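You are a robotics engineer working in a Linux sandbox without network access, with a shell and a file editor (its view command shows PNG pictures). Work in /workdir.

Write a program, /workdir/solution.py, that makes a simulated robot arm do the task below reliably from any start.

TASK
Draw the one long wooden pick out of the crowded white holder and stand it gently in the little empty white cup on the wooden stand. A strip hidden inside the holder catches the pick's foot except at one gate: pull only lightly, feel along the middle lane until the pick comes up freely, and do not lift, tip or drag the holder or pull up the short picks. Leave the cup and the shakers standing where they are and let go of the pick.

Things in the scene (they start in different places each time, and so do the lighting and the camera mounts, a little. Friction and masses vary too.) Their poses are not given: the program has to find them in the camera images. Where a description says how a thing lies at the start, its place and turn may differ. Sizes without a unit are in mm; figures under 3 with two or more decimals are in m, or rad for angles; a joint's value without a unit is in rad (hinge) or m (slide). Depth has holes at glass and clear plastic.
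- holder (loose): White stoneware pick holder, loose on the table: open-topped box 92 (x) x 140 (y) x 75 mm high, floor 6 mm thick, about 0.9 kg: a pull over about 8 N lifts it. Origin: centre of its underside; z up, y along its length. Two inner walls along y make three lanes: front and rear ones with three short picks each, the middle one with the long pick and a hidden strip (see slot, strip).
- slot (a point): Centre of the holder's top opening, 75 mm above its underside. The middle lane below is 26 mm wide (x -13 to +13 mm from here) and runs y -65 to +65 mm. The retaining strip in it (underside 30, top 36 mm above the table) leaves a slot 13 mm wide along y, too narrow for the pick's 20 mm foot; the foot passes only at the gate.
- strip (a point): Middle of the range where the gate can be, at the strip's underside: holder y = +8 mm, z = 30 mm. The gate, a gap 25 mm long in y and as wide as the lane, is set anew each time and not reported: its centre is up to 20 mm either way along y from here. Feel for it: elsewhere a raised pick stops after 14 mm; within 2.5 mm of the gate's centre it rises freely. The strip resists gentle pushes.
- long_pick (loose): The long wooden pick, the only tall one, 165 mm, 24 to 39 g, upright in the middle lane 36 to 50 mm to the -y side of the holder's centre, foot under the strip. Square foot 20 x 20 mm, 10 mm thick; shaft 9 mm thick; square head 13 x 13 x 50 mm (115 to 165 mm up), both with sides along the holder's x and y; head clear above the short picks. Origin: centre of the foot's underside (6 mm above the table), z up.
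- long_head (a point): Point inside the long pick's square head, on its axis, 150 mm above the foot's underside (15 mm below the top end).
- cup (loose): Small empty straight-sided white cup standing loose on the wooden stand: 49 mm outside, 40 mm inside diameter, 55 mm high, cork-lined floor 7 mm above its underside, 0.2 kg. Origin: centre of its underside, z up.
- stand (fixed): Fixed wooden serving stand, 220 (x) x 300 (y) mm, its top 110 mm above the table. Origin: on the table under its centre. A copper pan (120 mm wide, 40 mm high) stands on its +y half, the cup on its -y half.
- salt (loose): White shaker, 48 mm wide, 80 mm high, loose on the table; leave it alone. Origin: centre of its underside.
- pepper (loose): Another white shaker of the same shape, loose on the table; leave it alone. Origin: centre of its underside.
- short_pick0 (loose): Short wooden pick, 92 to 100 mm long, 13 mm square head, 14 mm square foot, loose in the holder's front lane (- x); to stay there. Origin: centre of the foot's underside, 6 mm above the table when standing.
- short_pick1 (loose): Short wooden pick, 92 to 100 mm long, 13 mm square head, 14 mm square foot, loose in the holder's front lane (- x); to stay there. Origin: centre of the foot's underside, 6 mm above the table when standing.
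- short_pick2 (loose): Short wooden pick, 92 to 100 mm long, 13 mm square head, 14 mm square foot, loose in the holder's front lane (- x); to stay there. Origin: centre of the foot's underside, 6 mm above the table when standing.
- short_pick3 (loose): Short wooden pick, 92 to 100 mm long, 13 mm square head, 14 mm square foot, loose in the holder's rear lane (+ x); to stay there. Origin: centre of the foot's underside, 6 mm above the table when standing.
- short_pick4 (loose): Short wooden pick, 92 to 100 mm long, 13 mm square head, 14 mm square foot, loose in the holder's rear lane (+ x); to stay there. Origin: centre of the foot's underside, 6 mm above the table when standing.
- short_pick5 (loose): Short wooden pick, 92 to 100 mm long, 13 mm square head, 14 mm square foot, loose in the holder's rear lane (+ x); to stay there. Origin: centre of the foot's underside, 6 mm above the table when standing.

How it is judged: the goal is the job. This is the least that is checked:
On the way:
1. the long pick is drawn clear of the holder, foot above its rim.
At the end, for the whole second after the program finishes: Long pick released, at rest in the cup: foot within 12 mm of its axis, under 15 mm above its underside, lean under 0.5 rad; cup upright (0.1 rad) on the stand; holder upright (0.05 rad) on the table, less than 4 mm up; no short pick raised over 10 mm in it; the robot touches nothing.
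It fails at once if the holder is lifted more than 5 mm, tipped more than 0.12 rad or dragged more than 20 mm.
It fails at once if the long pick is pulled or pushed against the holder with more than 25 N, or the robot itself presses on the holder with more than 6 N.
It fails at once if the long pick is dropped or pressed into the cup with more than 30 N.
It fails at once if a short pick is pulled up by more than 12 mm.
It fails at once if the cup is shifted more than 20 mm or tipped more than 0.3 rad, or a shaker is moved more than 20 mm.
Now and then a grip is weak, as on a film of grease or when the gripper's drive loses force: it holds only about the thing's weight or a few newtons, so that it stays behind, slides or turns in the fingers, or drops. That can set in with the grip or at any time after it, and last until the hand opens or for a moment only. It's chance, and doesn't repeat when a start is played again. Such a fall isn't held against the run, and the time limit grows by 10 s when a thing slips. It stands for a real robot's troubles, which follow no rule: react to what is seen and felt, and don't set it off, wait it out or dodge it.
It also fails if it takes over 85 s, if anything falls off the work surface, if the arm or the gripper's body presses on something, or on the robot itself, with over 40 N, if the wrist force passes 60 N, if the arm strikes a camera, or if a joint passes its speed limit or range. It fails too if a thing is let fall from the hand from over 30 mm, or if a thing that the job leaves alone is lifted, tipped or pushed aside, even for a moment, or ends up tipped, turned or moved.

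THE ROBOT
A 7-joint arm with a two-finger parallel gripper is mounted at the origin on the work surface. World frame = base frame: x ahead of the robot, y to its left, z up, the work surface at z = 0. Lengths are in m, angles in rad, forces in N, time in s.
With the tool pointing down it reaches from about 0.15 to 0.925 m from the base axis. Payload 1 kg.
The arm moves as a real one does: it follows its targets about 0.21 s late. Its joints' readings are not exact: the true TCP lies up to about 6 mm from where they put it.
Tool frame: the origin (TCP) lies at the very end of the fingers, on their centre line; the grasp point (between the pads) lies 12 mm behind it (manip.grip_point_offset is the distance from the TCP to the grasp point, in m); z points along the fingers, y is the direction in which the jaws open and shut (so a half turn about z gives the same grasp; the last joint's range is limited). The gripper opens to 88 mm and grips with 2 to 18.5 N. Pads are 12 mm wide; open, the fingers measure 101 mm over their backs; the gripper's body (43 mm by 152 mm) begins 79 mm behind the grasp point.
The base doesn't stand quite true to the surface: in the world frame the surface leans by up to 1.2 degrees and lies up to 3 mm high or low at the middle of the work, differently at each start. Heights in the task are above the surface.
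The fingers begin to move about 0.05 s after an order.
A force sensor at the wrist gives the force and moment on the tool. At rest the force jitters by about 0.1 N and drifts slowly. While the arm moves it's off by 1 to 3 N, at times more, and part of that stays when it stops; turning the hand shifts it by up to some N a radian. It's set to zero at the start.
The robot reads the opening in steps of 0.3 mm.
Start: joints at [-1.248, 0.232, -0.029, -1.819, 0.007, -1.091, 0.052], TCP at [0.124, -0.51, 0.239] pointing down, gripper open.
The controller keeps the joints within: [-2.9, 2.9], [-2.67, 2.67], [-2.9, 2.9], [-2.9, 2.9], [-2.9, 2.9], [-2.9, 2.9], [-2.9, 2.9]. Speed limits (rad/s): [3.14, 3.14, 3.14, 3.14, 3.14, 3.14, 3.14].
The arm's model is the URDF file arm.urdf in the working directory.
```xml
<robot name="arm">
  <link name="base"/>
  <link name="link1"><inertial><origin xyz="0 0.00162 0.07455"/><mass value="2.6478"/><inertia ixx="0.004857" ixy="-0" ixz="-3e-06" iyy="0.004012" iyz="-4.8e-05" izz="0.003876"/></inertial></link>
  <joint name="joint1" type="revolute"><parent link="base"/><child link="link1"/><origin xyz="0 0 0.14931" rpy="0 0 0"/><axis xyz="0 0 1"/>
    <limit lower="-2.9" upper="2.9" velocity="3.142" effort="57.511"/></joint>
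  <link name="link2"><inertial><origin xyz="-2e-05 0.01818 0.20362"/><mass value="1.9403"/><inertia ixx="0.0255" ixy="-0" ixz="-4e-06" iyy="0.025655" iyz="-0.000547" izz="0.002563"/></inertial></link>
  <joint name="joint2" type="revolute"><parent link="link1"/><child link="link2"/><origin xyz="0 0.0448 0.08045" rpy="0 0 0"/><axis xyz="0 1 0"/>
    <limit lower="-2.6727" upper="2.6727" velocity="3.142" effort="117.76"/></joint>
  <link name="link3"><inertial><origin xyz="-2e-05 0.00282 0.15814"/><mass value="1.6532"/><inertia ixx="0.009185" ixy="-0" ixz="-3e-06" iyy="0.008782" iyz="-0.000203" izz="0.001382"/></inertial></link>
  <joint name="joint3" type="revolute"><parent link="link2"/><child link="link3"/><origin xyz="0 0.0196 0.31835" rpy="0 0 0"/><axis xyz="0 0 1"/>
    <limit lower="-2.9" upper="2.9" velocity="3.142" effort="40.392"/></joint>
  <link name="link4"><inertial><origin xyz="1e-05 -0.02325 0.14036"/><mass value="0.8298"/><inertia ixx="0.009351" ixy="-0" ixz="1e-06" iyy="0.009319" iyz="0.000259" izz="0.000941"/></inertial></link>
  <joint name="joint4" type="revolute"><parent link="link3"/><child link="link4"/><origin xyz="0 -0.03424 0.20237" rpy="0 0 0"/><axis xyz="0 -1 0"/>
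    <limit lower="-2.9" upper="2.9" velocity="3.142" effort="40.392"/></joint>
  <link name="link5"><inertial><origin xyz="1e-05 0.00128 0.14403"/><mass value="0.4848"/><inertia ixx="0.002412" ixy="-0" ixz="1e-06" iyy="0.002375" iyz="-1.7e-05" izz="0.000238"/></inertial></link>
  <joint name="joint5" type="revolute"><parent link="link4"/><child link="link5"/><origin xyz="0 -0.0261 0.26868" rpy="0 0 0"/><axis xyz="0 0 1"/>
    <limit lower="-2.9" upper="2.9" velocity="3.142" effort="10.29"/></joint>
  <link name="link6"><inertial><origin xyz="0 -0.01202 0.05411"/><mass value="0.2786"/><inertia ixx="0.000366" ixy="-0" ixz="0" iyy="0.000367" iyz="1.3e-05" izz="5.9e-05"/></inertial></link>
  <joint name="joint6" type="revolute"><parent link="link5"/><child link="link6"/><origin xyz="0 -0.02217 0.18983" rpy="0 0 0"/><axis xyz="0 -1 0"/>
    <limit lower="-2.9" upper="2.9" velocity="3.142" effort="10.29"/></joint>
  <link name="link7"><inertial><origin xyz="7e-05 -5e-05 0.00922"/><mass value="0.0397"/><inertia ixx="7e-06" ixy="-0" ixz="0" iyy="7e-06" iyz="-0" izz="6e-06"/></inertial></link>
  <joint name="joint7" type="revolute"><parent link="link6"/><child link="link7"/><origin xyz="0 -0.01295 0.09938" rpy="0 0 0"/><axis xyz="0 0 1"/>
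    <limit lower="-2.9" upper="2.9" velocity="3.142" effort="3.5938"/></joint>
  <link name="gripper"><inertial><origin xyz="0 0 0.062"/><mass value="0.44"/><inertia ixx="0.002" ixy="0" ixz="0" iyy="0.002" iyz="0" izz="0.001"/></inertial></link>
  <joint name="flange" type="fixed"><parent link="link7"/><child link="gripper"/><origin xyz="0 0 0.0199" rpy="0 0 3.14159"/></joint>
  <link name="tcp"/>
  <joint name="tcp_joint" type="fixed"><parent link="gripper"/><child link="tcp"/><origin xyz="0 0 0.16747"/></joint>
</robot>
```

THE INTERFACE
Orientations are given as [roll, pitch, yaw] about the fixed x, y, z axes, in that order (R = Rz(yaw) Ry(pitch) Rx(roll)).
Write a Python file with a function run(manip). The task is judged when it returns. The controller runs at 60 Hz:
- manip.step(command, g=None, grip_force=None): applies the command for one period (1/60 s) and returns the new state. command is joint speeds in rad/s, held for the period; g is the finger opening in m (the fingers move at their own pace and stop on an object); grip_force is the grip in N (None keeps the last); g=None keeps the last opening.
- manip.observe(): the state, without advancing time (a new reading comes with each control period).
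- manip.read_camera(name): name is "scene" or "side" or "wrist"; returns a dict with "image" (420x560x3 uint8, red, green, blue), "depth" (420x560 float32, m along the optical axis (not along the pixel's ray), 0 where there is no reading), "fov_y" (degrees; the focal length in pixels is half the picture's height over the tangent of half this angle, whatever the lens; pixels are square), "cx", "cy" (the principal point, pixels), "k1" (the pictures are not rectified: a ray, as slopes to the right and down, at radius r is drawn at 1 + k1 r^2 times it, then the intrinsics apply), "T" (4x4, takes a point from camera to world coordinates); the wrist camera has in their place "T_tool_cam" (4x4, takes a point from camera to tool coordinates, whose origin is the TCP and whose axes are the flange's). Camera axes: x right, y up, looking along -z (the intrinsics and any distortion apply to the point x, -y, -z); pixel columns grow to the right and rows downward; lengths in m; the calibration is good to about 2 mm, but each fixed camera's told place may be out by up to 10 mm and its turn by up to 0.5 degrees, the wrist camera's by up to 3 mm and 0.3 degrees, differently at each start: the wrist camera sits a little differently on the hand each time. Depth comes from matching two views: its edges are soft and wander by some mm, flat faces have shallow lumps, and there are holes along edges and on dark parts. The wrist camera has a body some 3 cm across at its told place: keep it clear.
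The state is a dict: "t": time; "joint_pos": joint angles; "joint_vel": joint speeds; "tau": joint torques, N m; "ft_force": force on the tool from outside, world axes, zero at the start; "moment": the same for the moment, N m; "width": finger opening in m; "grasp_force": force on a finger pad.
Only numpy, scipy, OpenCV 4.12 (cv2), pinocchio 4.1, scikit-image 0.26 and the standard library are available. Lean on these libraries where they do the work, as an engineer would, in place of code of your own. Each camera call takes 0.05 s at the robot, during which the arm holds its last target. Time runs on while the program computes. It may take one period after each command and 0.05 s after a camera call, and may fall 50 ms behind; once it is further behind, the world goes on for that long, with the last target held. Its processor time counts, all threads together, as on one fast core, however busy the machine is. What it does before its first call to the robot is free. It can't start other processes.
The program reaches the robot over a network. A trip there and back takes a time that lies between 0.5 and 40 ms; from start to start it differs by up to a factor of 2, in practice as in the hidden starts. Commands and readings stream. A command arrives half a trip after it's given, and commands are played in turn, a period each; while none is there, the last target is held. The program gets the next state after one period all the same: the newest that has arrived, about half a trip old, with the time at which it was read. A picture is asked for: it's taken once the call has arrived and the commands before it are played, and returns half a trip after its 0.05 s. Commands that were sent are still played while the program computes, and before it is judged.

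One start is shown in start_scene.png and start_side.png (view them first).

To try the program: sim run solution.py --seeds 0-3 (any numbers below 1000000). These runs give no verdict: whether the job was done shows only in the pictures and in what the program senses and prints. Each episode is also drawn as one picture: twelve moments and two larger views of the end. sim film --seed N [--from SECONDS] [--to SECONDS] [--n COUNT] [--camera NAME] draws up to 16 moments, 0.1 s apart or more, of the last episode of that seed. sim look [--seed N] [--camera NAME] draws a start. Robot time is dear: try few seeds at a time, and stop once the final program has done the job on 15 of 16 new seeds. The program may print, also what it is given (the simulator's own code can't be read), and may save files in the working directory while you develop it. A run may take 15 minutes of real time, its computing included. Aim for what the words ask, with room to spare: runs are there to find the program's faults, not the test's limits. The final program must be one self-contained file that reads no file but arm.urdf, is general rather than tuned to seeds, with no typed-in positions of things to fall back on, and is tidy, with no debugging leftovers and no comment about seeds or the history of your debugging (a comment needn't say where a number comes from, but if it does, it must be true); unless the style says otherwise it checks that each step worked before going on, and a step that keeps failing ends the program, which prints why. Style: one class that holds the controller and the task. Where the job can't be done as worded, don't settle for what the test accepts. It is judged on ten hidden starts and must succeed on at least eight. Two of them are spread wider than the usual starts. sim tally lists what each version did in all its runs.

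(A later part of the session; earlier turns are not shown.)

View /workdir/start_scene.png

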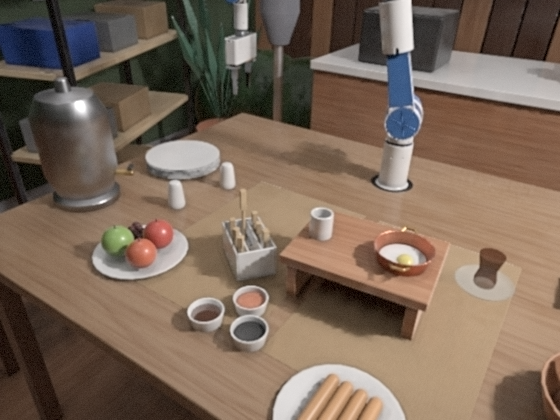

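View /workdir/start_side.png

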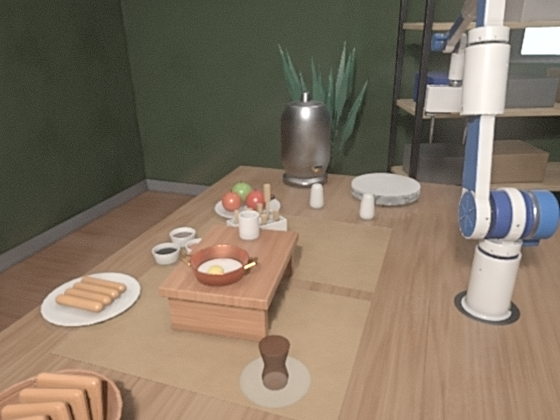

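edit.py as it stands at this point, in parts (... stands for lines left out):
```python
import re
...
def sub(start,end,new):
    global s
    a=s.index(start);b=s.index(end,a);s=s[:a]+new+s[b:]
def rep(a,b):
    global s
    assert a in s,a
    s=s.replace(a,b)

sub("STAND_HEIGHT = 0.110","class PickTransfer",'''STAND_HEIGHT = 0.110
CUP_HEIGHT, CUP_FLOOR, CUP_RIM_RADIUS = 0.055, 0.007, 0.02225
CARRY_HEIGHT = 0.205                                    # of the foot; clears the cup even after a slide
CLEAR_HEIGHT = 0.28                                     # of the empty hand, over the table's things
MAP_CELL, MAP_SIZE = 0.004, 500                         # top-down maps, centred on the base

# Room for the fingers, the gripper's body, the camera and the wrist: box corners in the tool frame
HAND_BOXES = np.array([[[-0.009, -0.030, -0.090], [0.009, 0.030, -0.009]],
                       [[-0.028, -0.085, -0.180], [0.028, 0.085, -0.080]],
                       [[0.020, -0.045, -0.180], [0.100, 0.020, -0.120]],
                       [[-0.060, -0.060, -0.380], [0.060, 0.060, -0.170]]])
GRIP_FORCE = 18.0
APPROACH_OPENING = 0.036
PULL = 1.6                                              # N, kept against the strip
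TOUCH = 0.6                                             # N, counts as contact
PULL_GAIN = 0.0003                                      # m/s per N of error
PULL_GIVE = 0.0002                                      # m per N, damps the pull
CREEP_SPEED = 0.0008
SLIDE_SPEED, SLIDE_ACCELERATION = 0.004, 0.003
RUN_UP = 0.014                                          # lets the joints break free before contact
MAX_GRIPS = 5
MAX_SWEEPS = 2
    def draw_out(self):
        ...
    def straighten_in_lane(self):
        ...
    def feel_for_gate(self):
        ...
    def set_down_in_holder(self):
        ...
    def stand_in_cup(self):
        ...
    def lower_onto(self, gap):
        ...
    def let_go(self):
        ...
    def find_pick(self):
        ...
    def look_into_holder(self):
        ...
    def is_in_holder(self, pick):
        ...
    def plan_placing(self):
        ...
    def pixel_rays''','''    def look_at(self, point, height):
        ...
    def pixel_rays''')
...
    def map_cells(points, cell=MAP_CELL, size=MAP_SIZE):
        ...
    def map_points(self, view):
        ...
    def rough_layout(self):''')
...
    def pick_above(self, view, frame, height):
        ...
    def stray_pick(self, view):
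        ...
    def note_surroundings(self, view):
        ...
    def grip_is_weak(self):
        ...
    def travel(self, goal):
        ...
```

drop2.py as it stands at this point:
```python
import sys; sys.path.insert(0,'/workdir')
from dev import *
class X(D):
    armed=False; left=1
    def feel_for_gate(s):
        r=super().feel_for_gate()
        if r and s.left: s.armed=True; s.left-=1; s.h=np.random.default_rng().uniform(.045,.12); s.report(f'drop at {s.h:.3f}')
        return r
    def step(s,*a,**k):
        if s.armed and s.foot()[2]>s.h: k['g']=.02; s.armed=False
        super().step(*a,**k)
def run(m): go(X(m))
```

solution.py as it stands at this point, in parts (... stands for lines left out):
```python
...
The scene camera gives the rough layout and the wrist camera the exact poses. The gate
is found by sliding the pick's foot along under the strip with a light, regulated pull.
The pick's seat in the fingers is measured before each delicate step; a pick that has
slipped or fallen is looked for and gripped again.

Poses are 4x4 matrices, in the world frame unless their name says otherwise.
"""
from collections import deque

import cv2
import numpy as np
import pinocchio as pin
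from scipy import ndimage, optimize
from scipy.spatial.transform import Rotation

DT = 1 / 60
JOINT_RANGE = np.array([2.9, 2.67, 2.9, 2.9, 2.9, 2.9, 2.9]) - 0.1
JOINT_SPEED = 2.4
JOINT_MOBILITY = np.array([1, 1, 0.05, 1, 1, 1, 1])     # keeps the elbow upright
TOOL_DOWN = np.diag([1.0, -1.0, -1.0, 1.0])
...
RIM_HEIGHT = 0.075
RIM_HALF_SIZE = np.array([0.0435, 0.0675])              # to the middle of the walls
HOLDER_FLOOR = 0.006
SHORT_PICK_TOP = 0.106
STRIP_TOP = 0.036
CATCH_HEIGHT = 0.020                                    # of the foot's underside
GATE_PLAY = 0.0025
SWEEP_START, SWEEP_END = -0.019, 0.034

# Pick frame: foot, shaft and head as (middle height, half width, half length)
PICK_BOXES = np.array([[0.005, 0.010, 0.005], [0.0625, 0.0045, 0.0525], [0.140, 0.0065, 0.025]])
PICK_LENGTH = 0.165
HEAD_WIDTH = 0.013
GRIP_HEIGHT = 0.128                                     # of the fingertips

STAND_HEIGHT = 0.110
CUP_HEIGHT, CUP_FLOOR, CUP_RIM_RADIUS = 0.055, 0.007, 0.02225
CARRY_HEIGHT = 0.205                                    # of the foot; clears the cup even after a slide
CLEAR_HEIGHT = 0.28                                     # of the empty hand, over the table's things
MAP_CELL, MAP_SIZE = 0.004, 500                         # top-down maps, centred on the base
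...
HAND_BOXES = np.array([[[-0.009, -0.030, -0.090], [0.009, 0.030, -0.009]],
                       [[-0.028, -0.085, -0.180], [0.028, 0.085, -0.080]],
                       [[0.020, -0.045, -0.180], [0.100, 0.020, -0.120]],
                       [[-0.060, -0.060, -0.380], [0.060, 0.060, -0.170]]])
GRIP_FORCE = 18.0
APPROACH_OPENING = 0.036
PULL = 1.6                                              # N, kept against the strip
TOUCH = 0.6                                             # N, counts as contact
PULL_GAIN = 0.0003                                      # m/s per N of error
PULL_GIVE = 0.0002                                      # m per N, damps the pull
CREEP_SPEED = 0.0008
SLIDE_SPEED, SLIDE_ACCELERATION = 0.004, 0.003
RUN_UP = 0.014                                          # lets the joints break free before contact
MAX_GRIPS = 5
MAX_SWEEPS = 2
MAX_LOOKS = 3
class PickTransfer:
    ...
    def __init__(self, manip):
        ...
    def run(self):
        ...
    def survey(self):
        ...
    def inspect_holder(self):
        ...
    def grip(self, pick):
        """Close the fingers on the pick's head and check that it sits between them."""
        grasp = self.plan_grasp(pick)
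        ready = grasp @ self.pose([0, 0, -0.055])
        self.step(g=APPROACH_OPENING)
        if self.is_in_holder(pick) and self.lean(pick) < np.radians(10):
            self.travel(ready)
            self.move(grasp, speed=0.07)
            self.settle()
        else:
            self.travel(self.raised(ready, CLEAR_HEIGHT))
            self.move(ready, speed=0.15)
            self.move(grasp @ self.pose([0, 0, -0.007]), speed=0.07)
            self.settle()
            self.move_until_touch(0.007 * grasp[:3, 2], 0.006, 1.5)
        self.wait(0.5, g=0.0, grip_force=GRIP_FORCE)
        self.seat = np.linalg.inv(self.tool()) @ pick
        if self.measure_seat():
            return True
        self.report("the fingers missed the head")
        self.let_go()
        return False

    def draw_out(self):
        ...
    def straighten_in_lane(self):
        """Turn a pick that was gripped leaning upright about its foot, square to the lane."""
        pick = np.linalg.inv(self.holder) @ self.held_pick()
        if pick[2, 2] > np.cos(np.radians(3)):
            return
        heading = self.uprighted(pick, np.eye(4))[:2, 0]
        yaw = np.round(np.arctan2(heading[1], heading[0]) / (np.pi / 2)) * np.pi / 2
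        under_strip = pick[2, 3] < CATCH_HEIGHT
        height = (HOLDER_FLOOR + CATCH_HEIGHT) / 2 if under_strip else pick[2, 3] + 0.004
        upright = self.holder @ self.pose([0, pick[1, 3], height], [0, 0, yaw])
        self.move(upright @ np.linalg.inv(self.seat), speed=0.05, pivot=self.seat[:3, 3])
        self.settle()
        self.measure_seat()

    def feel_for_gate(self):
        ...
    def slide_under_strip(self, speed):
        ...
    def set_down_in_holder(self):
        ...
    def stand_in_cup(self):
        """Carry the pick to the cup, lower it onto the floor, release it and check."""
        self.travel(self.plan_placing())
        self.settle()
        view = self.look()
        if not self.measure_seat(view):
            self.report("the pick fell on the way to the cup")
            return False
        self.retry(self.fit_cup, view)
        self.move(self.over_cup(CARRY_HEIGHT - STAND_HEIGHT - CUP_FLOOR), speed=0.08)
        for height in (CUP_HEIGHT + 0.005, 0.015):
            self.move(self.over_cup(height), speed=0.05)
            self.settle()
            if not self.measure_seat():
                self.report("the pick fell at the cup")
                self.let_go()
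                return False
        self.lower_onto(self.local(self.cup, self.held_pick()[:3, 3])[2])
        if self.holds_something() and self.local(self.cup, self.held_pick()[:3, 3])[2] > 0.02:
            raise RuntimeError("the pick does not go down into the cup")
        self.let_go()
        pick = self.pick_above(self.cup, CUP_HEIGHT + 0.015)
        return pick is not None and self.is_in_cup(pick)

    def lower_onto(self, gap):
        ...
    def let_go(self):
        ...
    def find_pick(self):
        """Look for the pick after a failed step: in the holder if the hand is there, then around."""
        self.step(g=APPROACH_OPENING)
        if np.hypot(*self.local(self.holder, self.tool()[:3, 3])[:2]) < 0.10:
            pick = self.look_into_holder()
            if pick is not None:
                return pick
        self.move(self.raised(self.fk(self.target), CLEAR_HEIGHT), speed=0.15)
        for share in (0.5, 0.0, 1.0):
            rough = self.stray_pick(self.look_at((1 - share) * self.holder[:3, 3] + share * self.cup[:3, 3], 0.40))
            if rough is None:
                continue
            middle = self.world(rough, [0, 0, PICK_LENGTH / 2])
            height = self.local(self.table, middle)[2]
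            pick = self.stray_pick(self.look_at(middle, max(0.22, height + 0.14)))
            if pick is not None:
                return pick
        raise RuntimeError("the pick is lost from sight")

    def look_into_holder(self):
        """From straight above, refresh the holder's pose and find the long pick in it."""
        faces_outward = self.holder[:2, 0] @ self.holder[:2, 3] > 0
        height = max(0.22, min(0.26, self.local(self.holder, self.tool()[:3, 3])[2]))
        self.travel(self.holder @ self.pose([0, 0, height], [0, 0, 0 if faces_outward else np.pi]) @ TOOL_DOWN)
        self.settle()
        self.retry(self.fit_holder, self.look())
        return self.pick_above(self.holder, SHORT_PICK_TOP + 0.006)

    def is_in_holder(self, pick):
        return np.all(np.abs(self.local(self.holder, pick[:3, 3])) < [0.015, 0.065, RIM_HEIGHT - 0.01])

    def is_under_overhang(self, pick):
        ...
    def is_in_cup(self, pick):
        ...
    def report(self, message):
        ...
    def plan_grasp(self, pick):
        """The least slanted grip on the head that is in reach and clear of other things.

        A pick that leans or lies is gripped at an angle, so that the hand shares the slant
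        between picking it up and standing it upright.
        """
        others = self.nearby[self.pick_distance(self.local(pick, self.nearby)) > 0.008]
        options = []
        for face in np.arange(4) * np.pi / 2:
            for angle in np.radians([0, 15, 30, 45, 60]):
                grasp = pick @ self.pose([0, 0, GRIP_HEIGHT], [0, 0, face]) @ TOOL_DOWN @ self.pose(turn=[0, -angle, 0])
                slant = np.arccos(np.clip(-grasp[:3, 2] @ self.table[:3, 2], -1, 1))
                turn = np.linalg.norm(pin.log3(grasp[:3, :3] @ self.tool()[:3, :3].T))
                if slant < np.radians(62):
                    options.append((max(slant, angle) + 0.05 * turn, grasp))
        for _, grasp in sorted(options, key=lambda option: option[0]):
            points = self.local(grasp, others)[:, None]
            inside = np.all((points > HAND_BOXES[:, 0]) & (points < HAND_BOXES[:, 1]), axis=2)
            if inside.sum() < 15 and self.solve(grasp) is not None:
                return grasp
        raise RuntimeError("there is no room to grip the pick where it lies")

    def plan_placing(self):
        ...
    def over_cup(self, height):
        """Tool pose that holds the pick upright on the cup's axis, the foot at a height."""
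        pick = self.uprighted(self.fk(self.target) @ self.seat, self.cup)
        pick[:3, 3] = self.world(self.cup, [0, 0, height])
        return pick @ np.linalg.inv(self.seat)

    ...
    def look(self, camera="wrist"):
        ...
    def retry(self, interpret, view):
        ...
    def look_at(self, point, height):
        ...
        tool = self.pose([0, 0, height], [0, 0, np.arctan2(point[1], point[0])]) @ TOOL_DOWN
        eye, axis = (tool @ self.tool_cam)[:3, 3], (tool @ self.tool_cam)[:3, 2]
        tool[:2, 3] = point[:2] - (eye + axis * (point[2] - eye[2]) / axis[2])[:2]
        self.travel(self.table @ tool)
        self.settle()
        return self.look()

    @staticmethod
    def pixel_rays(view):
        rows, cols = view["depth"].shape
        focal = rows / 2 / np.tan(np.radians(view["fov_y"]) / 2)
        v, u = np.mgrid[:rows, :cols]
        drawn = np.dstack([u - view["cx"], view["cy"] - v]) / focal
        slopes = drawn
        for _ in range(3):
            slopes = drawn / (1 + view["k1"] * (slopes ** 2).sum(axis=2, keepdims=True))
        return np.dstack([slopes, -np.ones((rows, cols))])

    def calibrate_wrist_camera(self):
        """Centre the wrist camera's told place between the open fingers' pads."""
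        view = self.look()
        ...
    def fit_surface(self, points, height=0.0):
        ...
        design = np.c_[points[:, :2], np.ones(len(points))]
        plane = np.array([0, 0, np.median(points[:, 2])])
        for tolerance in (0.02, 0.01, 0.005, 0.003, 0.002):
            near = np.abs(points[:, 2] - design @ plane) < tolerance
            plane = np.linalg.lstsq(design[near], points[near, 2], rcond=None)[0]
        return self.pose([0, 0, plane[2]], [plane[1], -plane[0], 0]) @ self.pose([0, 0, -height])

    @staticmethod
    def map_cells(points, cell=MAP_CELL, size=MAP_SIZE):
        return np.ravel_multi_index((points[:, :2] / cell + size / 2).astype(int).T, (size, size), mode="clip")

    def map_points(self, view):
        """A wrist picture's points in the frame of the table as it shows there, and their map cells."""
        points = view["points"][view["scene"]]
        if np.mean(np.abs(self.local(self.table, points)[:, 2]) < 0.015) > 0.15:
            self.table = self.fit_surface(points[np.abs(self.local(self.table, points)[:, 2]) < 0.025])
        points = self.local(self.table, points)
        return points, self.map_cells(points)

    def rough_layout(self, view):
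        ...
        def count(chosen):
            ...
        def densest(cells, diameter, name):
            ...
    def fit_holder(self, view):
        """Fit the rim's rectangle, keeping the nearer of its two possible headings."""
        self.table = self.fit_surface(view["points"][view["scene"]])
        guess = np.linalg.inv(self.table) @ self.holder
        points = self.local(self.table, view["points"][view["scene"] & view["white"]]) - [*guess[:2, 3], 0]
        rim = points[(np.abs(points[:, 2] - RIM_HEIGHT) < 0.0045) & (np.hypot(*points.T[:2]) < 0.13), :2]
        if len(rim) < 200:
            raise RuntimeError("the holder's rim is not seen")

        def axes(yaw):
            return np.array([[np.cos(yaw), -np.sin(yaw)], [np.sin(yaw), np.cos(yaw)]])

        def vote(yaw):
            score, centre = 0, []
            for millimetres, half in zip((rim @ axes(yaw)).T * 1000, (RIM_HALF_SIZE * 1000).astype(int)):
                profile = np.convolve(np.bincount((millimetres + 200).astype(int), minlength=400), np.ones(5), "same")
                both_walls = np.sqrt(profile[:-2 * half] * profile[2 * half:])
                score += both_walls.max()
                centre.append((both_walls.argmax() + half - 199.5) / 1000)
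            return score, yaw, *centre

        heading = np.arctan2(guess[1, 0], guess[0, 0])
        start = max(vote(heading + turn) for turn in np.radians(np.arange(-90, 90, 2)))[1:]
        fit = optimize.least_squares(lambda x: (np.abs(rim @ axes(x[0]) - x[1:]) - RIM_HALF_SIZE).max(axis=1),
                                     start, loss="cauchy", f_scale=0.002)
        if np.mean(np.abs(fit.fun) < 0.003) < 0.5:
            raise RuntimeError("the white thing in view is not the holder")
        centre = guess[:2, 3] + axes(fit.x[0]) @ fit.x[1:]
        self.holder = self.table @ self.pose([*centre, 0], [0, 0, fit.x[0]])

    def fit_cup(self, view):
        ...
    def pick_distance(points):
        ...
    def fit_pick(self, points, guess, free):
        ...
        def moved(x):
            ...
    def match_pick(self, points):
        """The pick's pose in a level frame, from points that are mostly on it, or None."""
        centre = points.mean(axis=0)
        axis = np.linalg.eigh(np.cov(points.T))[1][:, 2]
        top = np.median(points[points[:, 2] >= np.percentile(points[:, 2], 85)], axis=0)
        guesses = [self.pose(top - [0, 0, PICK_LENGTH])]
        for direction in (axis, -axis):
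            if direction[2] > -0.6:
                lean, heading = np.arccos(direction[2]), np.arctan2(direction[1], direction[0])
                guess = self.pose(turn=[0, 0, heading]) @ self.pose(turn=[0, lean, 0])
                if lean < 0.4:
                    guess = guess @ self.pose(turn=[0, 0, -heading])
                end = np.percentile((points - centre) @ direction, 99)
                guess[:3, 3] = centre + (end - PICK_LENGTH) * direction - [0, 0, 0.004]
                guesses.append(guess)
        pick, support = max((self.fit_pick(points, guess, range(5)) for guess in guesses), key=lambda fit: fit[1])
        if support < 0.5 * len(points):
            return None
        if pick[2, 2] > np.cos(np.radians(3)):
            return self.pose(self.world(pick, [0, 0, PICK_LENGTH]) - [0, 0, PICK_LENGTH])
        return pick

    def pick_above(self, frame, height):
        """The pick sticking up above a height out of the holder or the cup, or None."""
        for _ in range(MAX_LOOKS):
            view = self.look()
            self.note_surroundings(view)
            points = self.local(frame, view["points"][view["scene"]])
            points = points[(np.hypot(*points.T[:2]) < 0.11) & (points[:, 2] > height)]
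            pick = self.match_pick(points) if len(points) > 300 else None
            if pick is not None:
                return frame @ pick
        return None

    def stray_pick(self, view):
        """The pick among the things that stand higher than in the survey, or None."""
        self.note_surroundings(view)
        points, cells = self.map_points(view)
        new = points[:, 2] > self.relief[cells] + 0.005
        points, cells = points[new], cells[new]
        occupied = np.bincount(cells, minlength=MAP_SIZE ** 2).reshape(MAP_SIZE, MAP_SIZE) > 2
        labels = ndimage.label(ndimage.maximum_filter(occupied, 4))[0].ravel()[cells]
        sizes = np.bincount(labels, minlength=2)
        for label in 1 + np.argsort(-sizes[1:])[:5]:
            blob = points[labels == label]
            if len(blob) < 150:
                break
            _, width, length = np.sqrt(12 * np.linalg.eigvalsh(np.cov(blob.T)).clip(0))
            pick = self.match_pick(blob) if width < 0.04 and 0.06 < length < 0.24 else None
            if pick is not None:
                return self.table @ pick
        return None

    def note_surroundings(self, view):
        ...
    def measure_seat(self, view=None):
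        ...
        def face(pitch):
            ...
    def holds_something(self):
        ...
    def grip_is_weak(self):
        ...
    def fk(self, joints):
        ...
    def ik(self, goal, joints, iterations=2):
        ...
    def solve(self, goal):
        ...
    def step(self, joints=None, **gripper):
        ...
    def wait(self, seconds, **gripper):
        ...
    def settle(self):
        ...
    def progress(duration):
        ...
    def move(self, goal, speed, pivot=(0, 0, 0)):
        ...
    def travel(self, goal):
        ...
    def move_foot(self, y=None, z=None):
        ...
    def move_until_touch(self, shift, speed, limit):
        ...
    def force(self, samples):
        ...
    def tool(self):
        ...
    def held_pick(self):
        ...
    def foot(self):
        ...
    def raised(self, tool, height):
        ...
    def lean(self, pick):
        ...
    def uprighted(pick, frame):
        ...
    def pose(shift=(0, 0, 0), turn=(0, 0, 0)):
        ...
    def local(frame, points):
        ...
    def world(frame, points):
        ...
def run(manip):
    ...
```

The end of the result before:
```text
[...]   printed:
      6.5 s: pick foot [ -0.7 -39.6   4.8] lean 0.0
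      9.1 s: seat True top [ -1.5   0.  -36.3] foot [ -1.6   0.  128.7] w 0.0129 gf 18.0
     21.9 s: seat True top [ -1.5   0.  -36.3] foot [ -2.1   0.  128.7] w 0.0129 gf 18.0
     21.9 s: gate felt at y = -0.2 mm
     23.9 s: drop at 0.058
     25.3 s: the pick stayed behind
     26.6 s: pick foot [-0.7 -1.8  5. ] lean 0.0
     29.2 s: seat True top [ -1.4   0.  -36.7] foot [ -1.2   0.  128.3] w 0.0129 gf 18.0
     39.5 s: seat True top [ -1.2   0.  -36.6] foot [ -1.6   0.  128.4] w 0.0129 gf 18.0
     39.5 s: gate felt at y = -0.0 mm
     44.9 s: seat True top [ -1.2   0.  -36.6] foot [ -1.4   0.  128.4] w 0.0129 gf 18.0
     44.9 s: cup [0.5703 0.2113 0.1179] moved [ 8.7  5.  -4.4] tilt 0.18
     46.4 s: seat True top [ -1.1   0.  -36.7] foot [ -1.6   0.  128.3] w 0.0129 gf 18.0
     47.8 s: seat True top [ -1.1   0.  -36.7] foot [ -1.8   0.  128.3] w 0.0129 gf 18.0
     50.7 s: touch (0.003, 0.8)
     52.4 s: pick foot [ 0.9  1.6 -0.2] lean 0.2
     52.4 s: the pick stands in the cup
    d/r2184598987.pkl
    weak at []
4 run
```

```bash
cd /workdir; python - <<'E'
import pickle,numpy as np,cv2
a=pickle.load(open('d/r2183986429.pkl','rb'));b=pickle.load(open('d/r2185310929.pkl','rb'))
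print(a['H'][:3,3],[ (i,round(v['t'],1)) for i,v in enumerate(b['V'])])
I=lambda o,i:o['V'][i]['image'][...,::-1]
cv2.imwrite('m.png',np.vstack([np.hstack([I(a,1),I(a,2),I(a,3)]),np.hstack([I(b,2),I(b,9),I(b,12)]),np.hstack([I(b,13),I(b,14),I(b,15)])]))
E
```

View /workdir/m.png

```text
[ 0.49750489 -0.32248989 -0.00384277] [(0, 0.1), (1, 0.2), (2, 3.6), (3, 5.1), (4, 6.4), (5, 6.4), (6, 9.0), (7, 28.2), (8, 32.9), (9, 33.0), (10, 33.1), (11, 33.1), (12, 35.0), (13, 36.3), (14, 38.0), (15, 40.0), (16, 44.4), (17, 48.9), (18, 50.4), (19, 51.8), (20, 57.8), (21, 59.3), (22, 60.8), (23, 65.0), (24, 67.7), (25, 69.1), (26, 70.5), (27, 76.5), (28, 78.0), (29, 79.7)]
```

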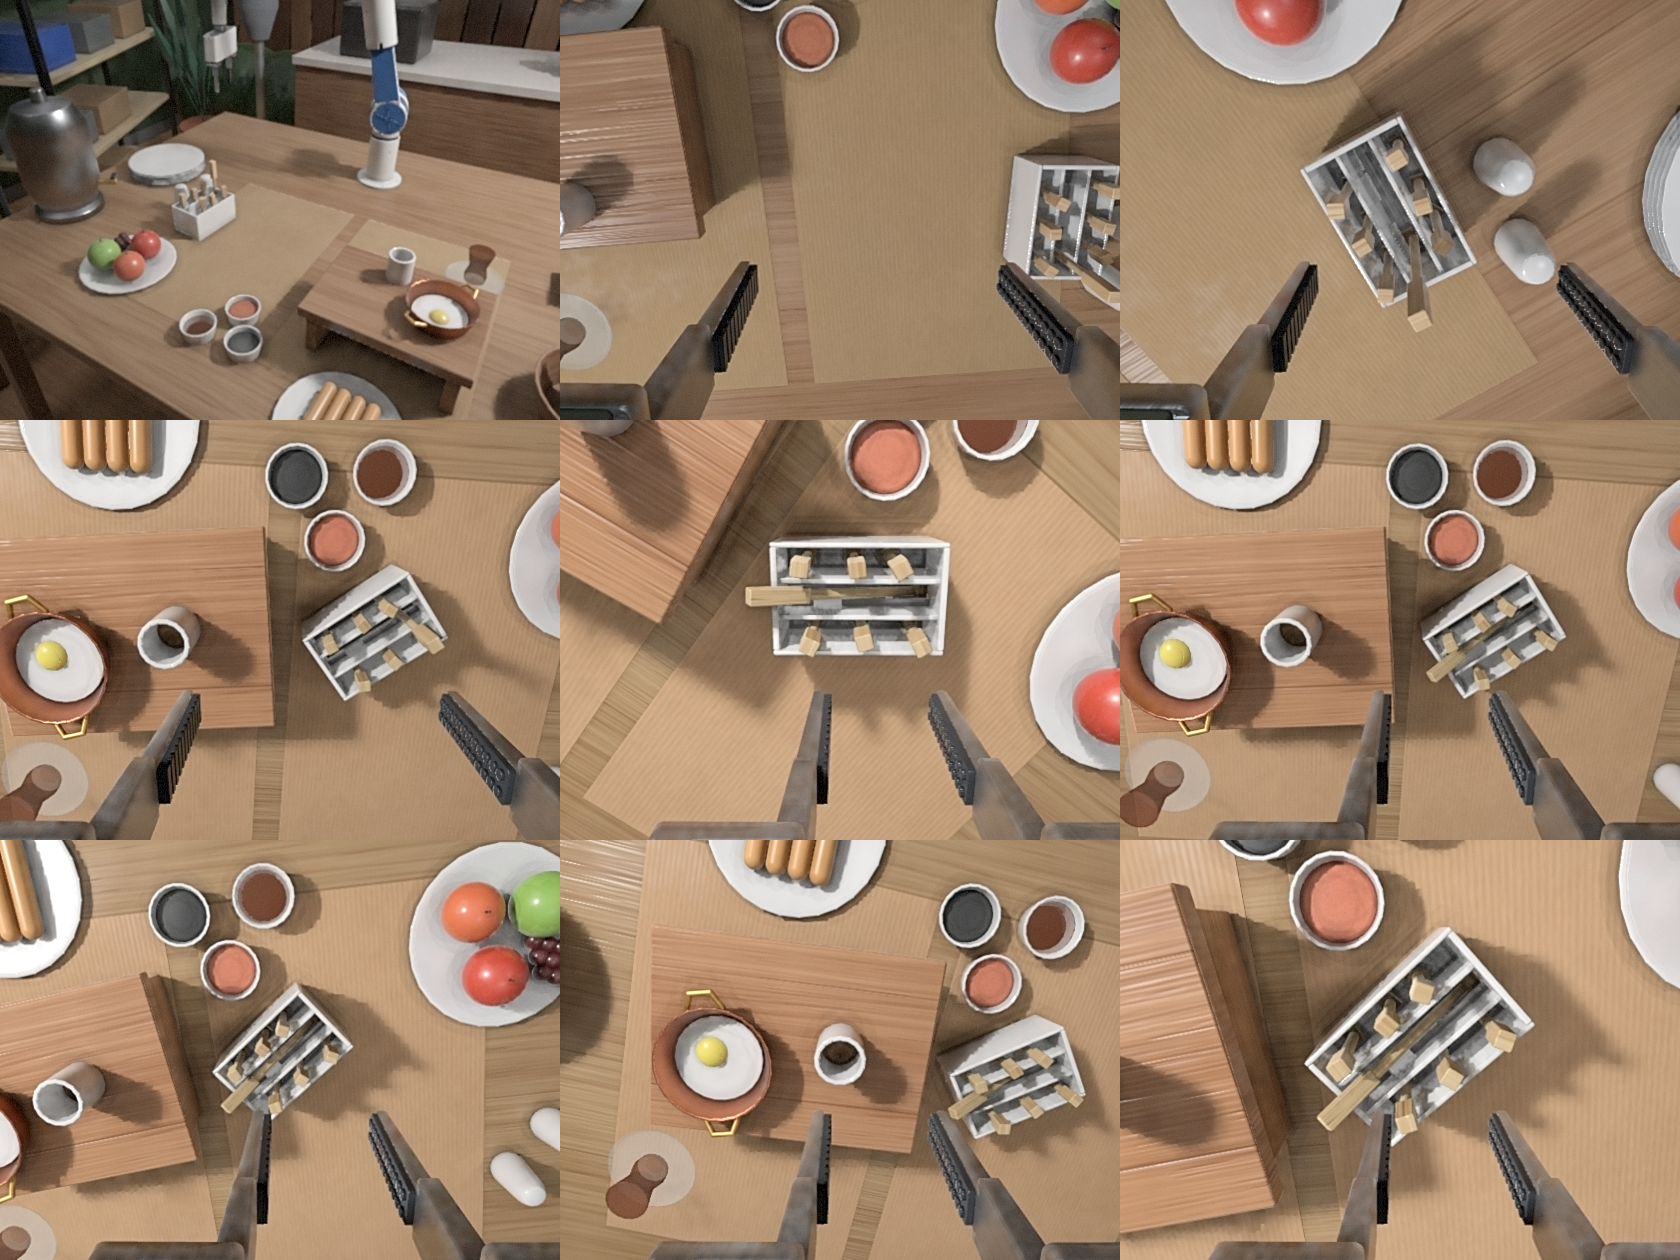

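```bash
cd /workdir; cat > edit3.py <<'E'
exec(open('edit.py').read().split('sub("STAND_HEIGHT')[0])
rep('''        if len(rim) < 200:
''','''        rim = rim[np.unique(self.map_cells(rim, 0.001, 400), return_index=True)[1]]
        if len(rim) < 200:
''')
rep('''        if np.mean(np.abs(fit.fun) < 0.003) < 0.5:
            raise''','''        on_outline = (rim @ axes(fit.x[0]) - fit.x[1:])[np.abs(fit.fun) < 0.003]
        sectors = np.histogram(np.arctan2(*on_outline.T), 36, (-np.pi, np.pi))[0]
        if np.mean(sectors > 2) < 0.6:
            raise''')
rep("return self.pick_above(self.holder, SHORT_PICK_TOP + 0.006)","return self.pick_in(self.holder, self.may_be_pick_in_holder)")
rep("self.pick_above(self.cup, CUP_HEIGHT + 0.015)","self.pick_in(self.cup, lambda points, _: points[:, 2] > CUP_HEIGHT + 0.015)")
sub("    def pick_above(self","    def stray_pick",'''    def pick_in(self, frame, select):
        """The pick in the holder or the cup, or None. select marks the points that may be on it."""
        for _ in range(MAX_LOOKS):
            view = self.look()
            self.note_surroundings(view)
            points = self.local(frame, view["points"][view["scene"]])
            near = np.hypot(*points.T[:2]) < 0.11
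            points = points[near][select(points[near], view["white"][view["scene"]][near])]
            pick = self.match_pick(points) if len(points) > 300 else None
            if pick is not None:
                return frame @ pick
        return None

    def may_be_pick_in_holder(self, points, white):
        """Points (holder frame) above the short picks or wooden in the middle lane, neighbours left out."""
        on_table = self.local(self.table, self.world(self.holder, points))
        within = np.all(np.abs(points[:, :2]) < RIM_HALF_SIZE, axis=1)
        new = on_table[:, 2] > self.relief[self.map_cells(on_table)] + 0.005
        in_lane = (np.abs(points[:, 0]) < 0.008) & (points[:, 2] > STRIP_TOP + 0.015) & ~white
        return (within | (new & (points[:, 2] > RIM_HEIGHT))) & (in_lane | (points[:, 2] > SHORT_PICK_TOP + 0.008))

''')
rep('''        points, cells = points[new], cells[new]
''','''        x, y, z = self.local(self.holder, view["points"][view["scene"]]).T
        new &= ~((np.abs(np.abs(x) - 0.035) < 0.024) & (np.abs(y) < 0.08) & (z < SHORT_PICK_TOP + 0.002))
        points, cells = points[new], cells[new]
''')
rep('''"""The pick among the things that stand higher than in the survey, or None."""''','''"""The pick among the things higher than in the survey, the short picks' lanes apart, or None."""''')
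rep('''        pick, support = max((self.fit_pick(points, guess, range(5)) for guess in guesses), key=lambda fit: fit[1])
        if support < 0.5 * len(points):
''','''        fits = [self.fit_pick(points, guess, range(5)) for guess in guesses]
        pick, support = max(fits, key=lambda fit: fit[1] * (fit[0][2, 3] > -0.005))
        if support < 0.45 * len(points) or pick[2, 3] <= -0.005:
''')
rep('''"""The pick's pose in a level frame, from points that are mostly on it, or None."""''','''"""The pick's pose from points that are mostly on it, in a frame on the floor below, or None."""''')
rep("self.move_until_touch(0.007 * grasp[:3, 2], 0.006, 1.5)","self.move_until_touch(0.007 * grasp[:3, 2], 0.003, 0.9)")
rep("GRIP_HEIGHT = 0.128                                     # of the fingertips","GRIP_HEIGHTS = (0.128, 0.140, 0.150)                    # of the fingertips, the deepest grip first")
sub("        for face in np.arange(4)","        for _, grasp in sorted",'''        for height, face, angle in product(GRIP_HEIGHTS, np.arange(4) * np.pi / 2, np.radians([0, 15, 30, 45, 60])):
            grasp = pick @ self.pose([0, 0, height], [0, 0, face]) @ TOOL_DOWN @ self.pose(turn=[0, -angle, 0])
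            slant = np.arccos(np.clip(-grasp[:3, 2] @ self.table[:3, 2], -1, 1))
            turn = np.linalg.norm(pin.log3(grasp[:3, :3] @ self.tool()[:3, :3].T))
            if slant < np.radians(62):
                options.append((max(slant, angle) + 0.05 * turn + 30 * height, grasp))
''')
rep("from collections import deque\n","from collections import deque\nfrom itertools import product\n")
rep("self.pose([0, pick[1, 3], height], [0, 0, yaw])","self.pose([0, np.clip(pick[1, 3], -0.05, 0.05), height], [0, 0, yaw])")
open('solution.py','w').write(s)
s=open('dev.py').read().replace("pick_above","pick_in")
open('dev.py','w').write(s)
E
python edit3.py
cat > off.py <<'E'
import pickle,glob,numpy as np,solution as S,time
np.set_printoptions(precision=1,suppress=True)
class M:
    def observe(s): return dict(joint_pos=np.array([-1.248,.232,-.029,-1.819,.007,-1.091,.052]),ft_force=np.zeros(3),t=0,width=.088)
    def read_camera(s,n): return dict(s.v)
class O(S.PickTransfer):
    def tool(s): return s.manip.v['tool']
    def at(s,v): s.manip.v=v; return s.look(v['cam'])
    def look_at(s,*a): return s.at(s.o['V'][2])
    def calibrate_wrist_camera(s): s.tool_cam=s.o['V'][2]['mount']; s.manip.v=s.o['V'][1]
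def load(f):
    d=O(M());d.o=pickle.load(open(f,'rb'));d.survey();return d
def show(d,p): return None if p is None else (d.local(d.holder,p[:3,3])*1000,round(np.degrees(d.lean(p)),1))
if __name__=='__main__':
  for f in sorted(glob.glob('d/r*')):
    d=load(f);V=d.o['V'];r=d.holder[:2,3].copy();d.fit_holder(d.at(V[3]));d.fit_holder(d.at(V[4]))
    p=d.pick_in(d.holder,d.may_be_pick_in_holder);g=d.plan_grasp(p)
    print(f,(d.holder[:2,3]-r)*1000,(d.holder[:2,3]-d.o['H'][:2,3])*1000,show(d,p),d.local(d.holder,g[:3,3])*1000,(d.holder[:3,1]@g[:3,1]).round(3))
  d=load('d/r2185310929.pkl');V=d.o['V'];d.fit_holder(d.at(V[3]));d.fit_holder(d.at(V[8]));p=d.pick_in(d.holder,d.may_be_pick_in_holder);print(show(d,p))
  t=time.time();g=d.plan_grasp(p);print(np.linalg.inv(p)@g*100,time.time()-t)
  for i in(12,13,14,15):print(show(d,d.stray_pick(d.at(V[i]))))
  for f in('d/r2180969070.pkl','d/r2181330175.pkl'):
    d=load(f);V=d.o['V'];d.fit_holder(d.at(V[3]))
    for i in(7,8):p=d.stray_pick(d.at(V[i]));print(show(d,p))
    try:print(np.linalg.inv(p)@d.plan_grasp(p)*100)
    except RuntimeError as e:print(e)
E
python off.py
```

```text
d/r2176486146.pkl [9.2 7.7] [-0. -0.] (array([-0.9, 38.7,  5.2]), np.float64(0.0)) [ -0.9  38.7 133.2] -1.0
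d/r2176608366.pkl [-8.1  0.1] [-0.  0.] (array([ 1.8, 42.8,  4.9]), np.float64(0.0)) [  1.8  42.8 132.9] 1.0
d/r2177833041.pkl [-8. -0.] [ 0.1 -0. ] (array([ 1.7, 43.1,  4.9]), np.float64(0.0)) [  1.7  43.1 132.9] 1.0
d/r2177892316.pkl [-2.4  1.2] [0.  0.1] (array([ -1.3, -44.1,   5.6]), np.float64(0.0)) [ -1.3 -44.1 133.6] -1.0
d/r2177902992.pkl [4.2 7.6] [-0.  0.] (array([-1. , 38.9,  5.4]), np.float64(0.0)) [ -1.   38.9 133.4] -1.0
d/r2180969070.pkl [-6.2  4.7] [0.  0.1] (array([ -0.6, -40.4,   5.4]), np.float64(0.0)) [ -0.6 -40.4 133.4] -1.0
d/r2181330175.pkl [ 7. -2.] [ 0.1 -0.1] (array([-1.9, 49.5,  4.5]), np.float64(0.0)) [ -1.9  49.5 132.5] -1.0
d/r2182359522.pkl [-2.4 -8.5] [0. 0.] (array([ -1.8, -39.7,   5. ]), np.float64(0.0)) [ -1.8 -39.7 133. ] -1.0
d/r2182382657.pkl [8.5 4.7] [-0. -0.] (array([ -0.1, -38.1,   5.3]), np.float64(0.0)) [ -0.1 -38.1 133.3] -1.0
d/r2182431532.pkl [-16.2   0.7] [-0.  0.] (array([ -1.3, -43.8,   5.3]), np.float64(0.0)) [ -1.3 -43.8 133.3] -1.0
d/r2182579476.pkl [-5.1 12.1] [0.  0.1] (array([  2.2, -49.6,   5.3]), np.float64(0.0)) [  2.2 -49.6 133.3] 1.0
d/r2182917626.pkl [3.  6.7] [0. 0.] (array([ -1.7, -40.1,   4.6]), np.float64(0.0)) [ -1.7 -40.1 132.6] -1.0
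d/r2182942523.pkl [ 4.4 -3.3] [ 0. -0.] (array([ -0.1, -41.6,   5.1]), np.float64(0.0)) [ -0.1 -41.6 133.1] -1.0
d/r2183069717.pkl [-1.8 -2.3] [0. 0.] (array([ -0.6, -39.1,   5.5]), np.float64(0.0)) [ -0.6 -39.1 133.5] -1.0
d/r2183150410.pkl [3.3 1.4] [-0.  -0.1] (array([-0.6, 40.3,  5. ]), np.float64(0.0)) [ -0.6  40.3 133. ] -1.0
d/r2183986429.pkl [-5.1 13.4] [-5.1 13.4] (array([ 2. , 44.1,  4.6]), np.float64(0.0)) [  2.   44.1 132.6] 0.0
d/r2184569446.pkl [-0.3 -3.9] [0.1 0. ] (array([-0.5, 38.2,  5.6]), np.float64(0.0)) [ -0.5  38.2 133.6] -1.0
d/r2184598987.pkl [7.9 4.2] [0.2 0.4] (array([ -0.8, -39.5,   5. ]), np.float64(0.0)) [ -0.8 -39.5 133. ] -1.0
d/r2185310929.pkl [-1.2  1.5] [-0.   0.2] (array([ -1.5, -41.5,   5.5]), np.float64(0.0)) [ -1.5 -41.5 133.5] -1.0
(array([ -9. , -60.4,  13.4]), np.float64(61.6))
[[-86.6   0.   50.   -0. ]
 [  0.  100.   -0.   -0. ]
 [-50.   -0.  -86.6  12.8]
 [  0.    0.    0.  100. ]] 0.024829387664794922
None
None
(array([  1.3, -60.4,  13. ]), np.float64(61.5))
None
(array([-10.8, 229.9,   7.9]), np.float64(91.2))
(array([ -9.8, 228.2,   7.9]), np.float64(91.1))
there is no room to grip the pick where it lies
(array([94.5, 60.5,  9.5]), np.float64(90.9))
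(array([98. , 61.7,  7.9]), np.float64(90.8))
[[-70.7   0.   70.7   0. ]
 [  0.  100.   -0.    0. ]
 [-70.7   0.  -70.7  12.8]
 [  0.    0.    0.  100. ]]
```

```bash
cd /workdir; cat > edit4.py <<'E'
exec(open('edit.py').read().split('sub("STAND_HEIGHT')[0])
rep('''        return self.pick_in(self.holder, self.may_be_pick_in_holder)
''','''        pick = self.pick_in(self.holder, self.may_be_pick_in_holder)
        if pick is not None and self.is_in_holder(pick) and self.lean(pick) > np.radians(3):
            # Only the head is seen well; the foot can be nowhere but between the lane's walls.
            head = self.world(pick, [0, 0, PICK_BOXES[2, 0]])
            foot = self.world(self.holder, self.local(self.holder, pick[:3, 3]) * [0, 1, 1])
            pick = self.aligned(pick, head - foot)
            pick[:3, 3] = head - PICK_BOXES[2, 0] * pick[:3, 2]
        return pick
''')
sub("    @staticmethod\n    def uprighted","    @staticmethod\n    def pose",'''    @staticmethod
    def aligned(pick, direction):
        """The pick turned the short way about its foot to point in a direction."""
        turned = pick.copy()
        turned[:3, :3] = Rotation.align_vectors(direction, pick[:3, 2])[0].as_matrix() @ pick[:3, :3]
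        return turned

''')
rep("self.uprighted(pick, np.eye(4))","self.aligned(pick, [0, 0, 1])")
rep("self.uprighted(self.fk(self.target) @ self.seat, self.cup)","self.aligned(self.fk(self.target) @ self.seat, self.cup[:3, 2])")
rep('''            pick = self.stray_pick(self.look_at(middle, max(0.22, height + 0.14)))
''','''            if self.is_in_holder(rough):
                pick = self.look_into_holder()
            else:
                pick = self.stray_pick(self.look_at(middle, max(0.22, height + 0.14)))
''')
rep("< [0.015, 0.065, RIM_HEIGHT - 0.01]","< [0.018, 0.068, RIM_HEIGHT - 0.01]")
open('solution.py','w').write(s)
E
python edit4.py; sed -i 's/uniform(.045,.12)/uniform(.085,.115)/' drop2.py; sim run drop2.py --seeds 17-20 | grep -v drawn
```

```text
seed 17: ran (55.18 s, 1.03 s of it while the program computed)
  peaks (forces smoothed over 0.04 s; joint_speed as a share of its limit): {'wrist_N': 3.02, 'joint_speed': 0.54}
  printed:
      6.8 s: pick foot [ 2.5 43.8  4.3] lean 0.0
      9.5 s: seat True top [ -1.    0.  -35.8] foot [ -0.9   0.  129.2] w 0.0129 gf 18.0
     21.6 s: seat True top [ -1.1   0.  -35.8] foot [ -0.5   0.  129.2] w 0.0129 gf 18.0
     21.6 s: gate felt at y = -2.5 mm
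     23.9 s: drop at 0.095
     25.3 s: the pick stayed behind
     26.7 s: pick foot [-2.1 -0.4  4.8] lean 0.0
     29.3 s: seat True top [ -1.    0.  -35.7] foot [ -0.7   0.  129.3] w 0.0129 gf 18.0
     39.6 s: seat True top [ -1.    0.  -35.7] foot [ -0.2   0.  129.3] w 0.0129 gf 18.0
     39.6 s: gate felt at y = -2.6 mm
     45.7 s: seat True top [ -1.    0.  -35.8] foot [ -0.6   0.  129.2] w 0.0129 gf 18.0
     45.7 s: cup [0.5676 0.2409 0.1236] moved [-3.9  0.3  1. ] tilt 0.38
     47.3 s: seat True top [ -1.    0.  -35.8] foot [ -0.6   0.  129.2] w 0.0129 gf 18.0
     48.7 s: seat True top [ -0.8   0.  -35.8] foot [ -1.    0.  129.2] w 0.0129 gf 18.0
     52.1 s: touch (0.003, 0.8)
     53.8 s: pick foot [ 0.6 -0.4 -0.7] lean 0.4
     53.8 s: the pick stands in the cup
    d/r2187191268.pkl
    weak at []
seed 18: ran (61.13 s, 0.88 s of it while the program computed)
  peaks (forces smoothed over 0.04 s; joint_speed as a share of its limit): {'wrist_N': 3.03, 'joint_speed': 0.49}
  printed:
      6.4 s: pick foot [ -1.8 -41.8   5.6] lean 0.0
      9.0 s: seat True top [ -0.4   0.  -36.8] foot [ -0.3   0.  128.2] w 0.0129 gf 18.0
     28.4 s: seat True top [ -0.4   0.  -36.8] foot [ -0.3   0.  128.2] w 0.0129 gf 18.0
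     28.4 s: gate felt at y = 26.0 mm
     30.5 s: drop at 0.092
     31.9 s: the pick stayed behind
     33.2 s: pick foot [ 0.6 35.1  6.2] lean 4.3
     35.8 s: seat True top [ -0.2   0.  -37. ] foot [ -1.6   0.  128. ] w 0.0129 gf 17.9
     36.7 s: seat True top [ -0.1   0.  -36.9] foot [ -1.8   0.  128.1] w 0.0129 gf 17.9
     47.3 s: seat True top [ -0.2   0.  -37. ] foot [ -1.6   0.  128. ] w 0.0129 gf 17.9
     47.3 s: gate felt at y = 27.5 mm
     52.4 s: seat True top [ -0.1   0.  -36.9] foot [ -1.6   0.  128.1] w 0.0129 gf 17.9
     52.4 s: cup [0.6219 0.1506 0.1197] moved [-3.  -1.   5.5] tilt 0.03
     53.9 s: seat True top [ -0.1   0.  -37. ] foot [ -1.8   0.  128. ] w 0.0129 gf 17.9
     55.3 s: seat True top [ -0.1   0.  -37. ] foot [ -1.5   0.  128. ] w 0.0129 gf 17.9
     58.0 s: touch (0.003, 0.8)
     59.8 s: pick foot [2.3 0.5 0.4] lean 0.0
     59.8 s: the pick stands in the cup
    d/r2187308401.pkl
    weak at []
seed 19: ran (54.59 s, 1.07 s of it while the program computed)
  peaks (forces smoothed over 0.04 s; joint_speed as a share of its limit): {'wrist_N': 2.34, 'joint_speed': 0.52}
  printed:
      6.8 s: pick foot [ -0.3 -39.8   4.9] lean 0.0
      9.5 s: seat True top [ -1.9   0.  -36.1] foot [ -1.9   0.  128.9] w 0.0129 gf 18.0
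     22.3 s: seat True top [ -1.9   0.  -36.1] foot [ -2.    0.  128.9] w 0.0129 gf 18.0
     22.3 s: gate felt at y = -0.2 mm
     24.5 s: drop at 0.093
     25.9 s: the pick stayed behind
     27.3 s: pick foot [-1.1 -0.1  5.1] lean 0.0
     29.9 s: seat True top [ -2.    0.  -36.2] foot [ -0.7   0.  128.8] w 0.0129 gf 18.0
     40.2 s: seat True top [ -1.8   0.  -36.4] foot [ -1.2   0.  128.6] w 0.0129 gf 18.0
     40.2 s: gate felt at y = -0.2 mm
     45.6 s: seat True top [ -1.7   0.  -36.3] foot [ -1.3   0.  128.7] w 0.0129 gf 18.0
     45.6 s: cup [0.5701 0.2111 0.1179] moved [ 3.4 -0.1 -4.6] tilt 0.22
     47.1 s: seat True top [ -1.7   0.  -36.2] foot [ -1.3   0.  128.8] w 0.0129 gf 18.0
     48.5 s: seat True top [ -1.9   0.  -36.3] foot [ -1.4   0.  128.7] w 0.0129 gf 18.0
     51.5 s: touch (0.003, 0.8)
     53.2 s: pick foot [ 0.4  1.4 -0.2] lean 0.2
     53.2 s: the pick stands in the cup
    d/r2187201730.pkl
    weak at []
seed 20: ran (63.09 s, 0.8 s of it while the program computed)
  peaks (forces smoothed over 0.04 s; joint_speed as a share of its limit): {'wrist_N': 2.64, 'joint_speed': 0.58}
  printed:
      6.1 s: pick foot [-0.3 48.1  5.2] lean 0.0
      8.7 s: seat True top [ -0.2   0.  -36.3] foot [ -0.5   0.  128.7] w 0.0129 gf 18.0
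     22.8 s: seat True top [ -0.2   0.  -36.4] foot [ -0.6   0.  128.6] w 0.0129 gf 18.0
     22.8 s: gate felt at y = 4.9 mm
     25.0 s: drop at 0.094
     26.4 s: the pick stayed behind
     27.6 s: pick foot [-0.1 25.  12.7] lean 51.6
     35.0 s: seat True top [-17.5   0.  -31.2] foot [ 65.6   0.  111.4] w 0.0129 gf 17.8
     38.5 s: seat True top [-17.3   0.  -31.1] foot [ 65.5   0.  111.7] w 0.0129 gf 17.8
     49.4 s: seat True top [-17.1   0.  -30.8] foot [ 65.6   0.  111.9] w 0.0129 gf 17.8
     49.4 s: gate felt at y = 5.1 mm
     54.1 s: seat True top [-17.4   0.  -31. ] foot [ 65.7   0.  111.6] w 0.0129 gf 17.8
     54.1 s: cup [0.5632 0.1102 0.1138] moved [ 2.8  6.  -1.7] tilt 0.29
     55.6 s: seat True top [-17.2   0.  -31.1] foot [ 65.5   0.  111.7] w 0.0129 gf 17.8
     57.0 s: seat True top [-17.2   0.  -30.9] foot [ 65.7   0.  111.7] w 0.0129 gf 17.8
     60.0 s: touch (0.003, 0.8)
     61.7 s: pick foot [ 0.1 -0.6  0.1] lean 0.3
     61.7 s: the pick stands in the cup
    d/r2187448371.pkl
    weak at []
4 run
```

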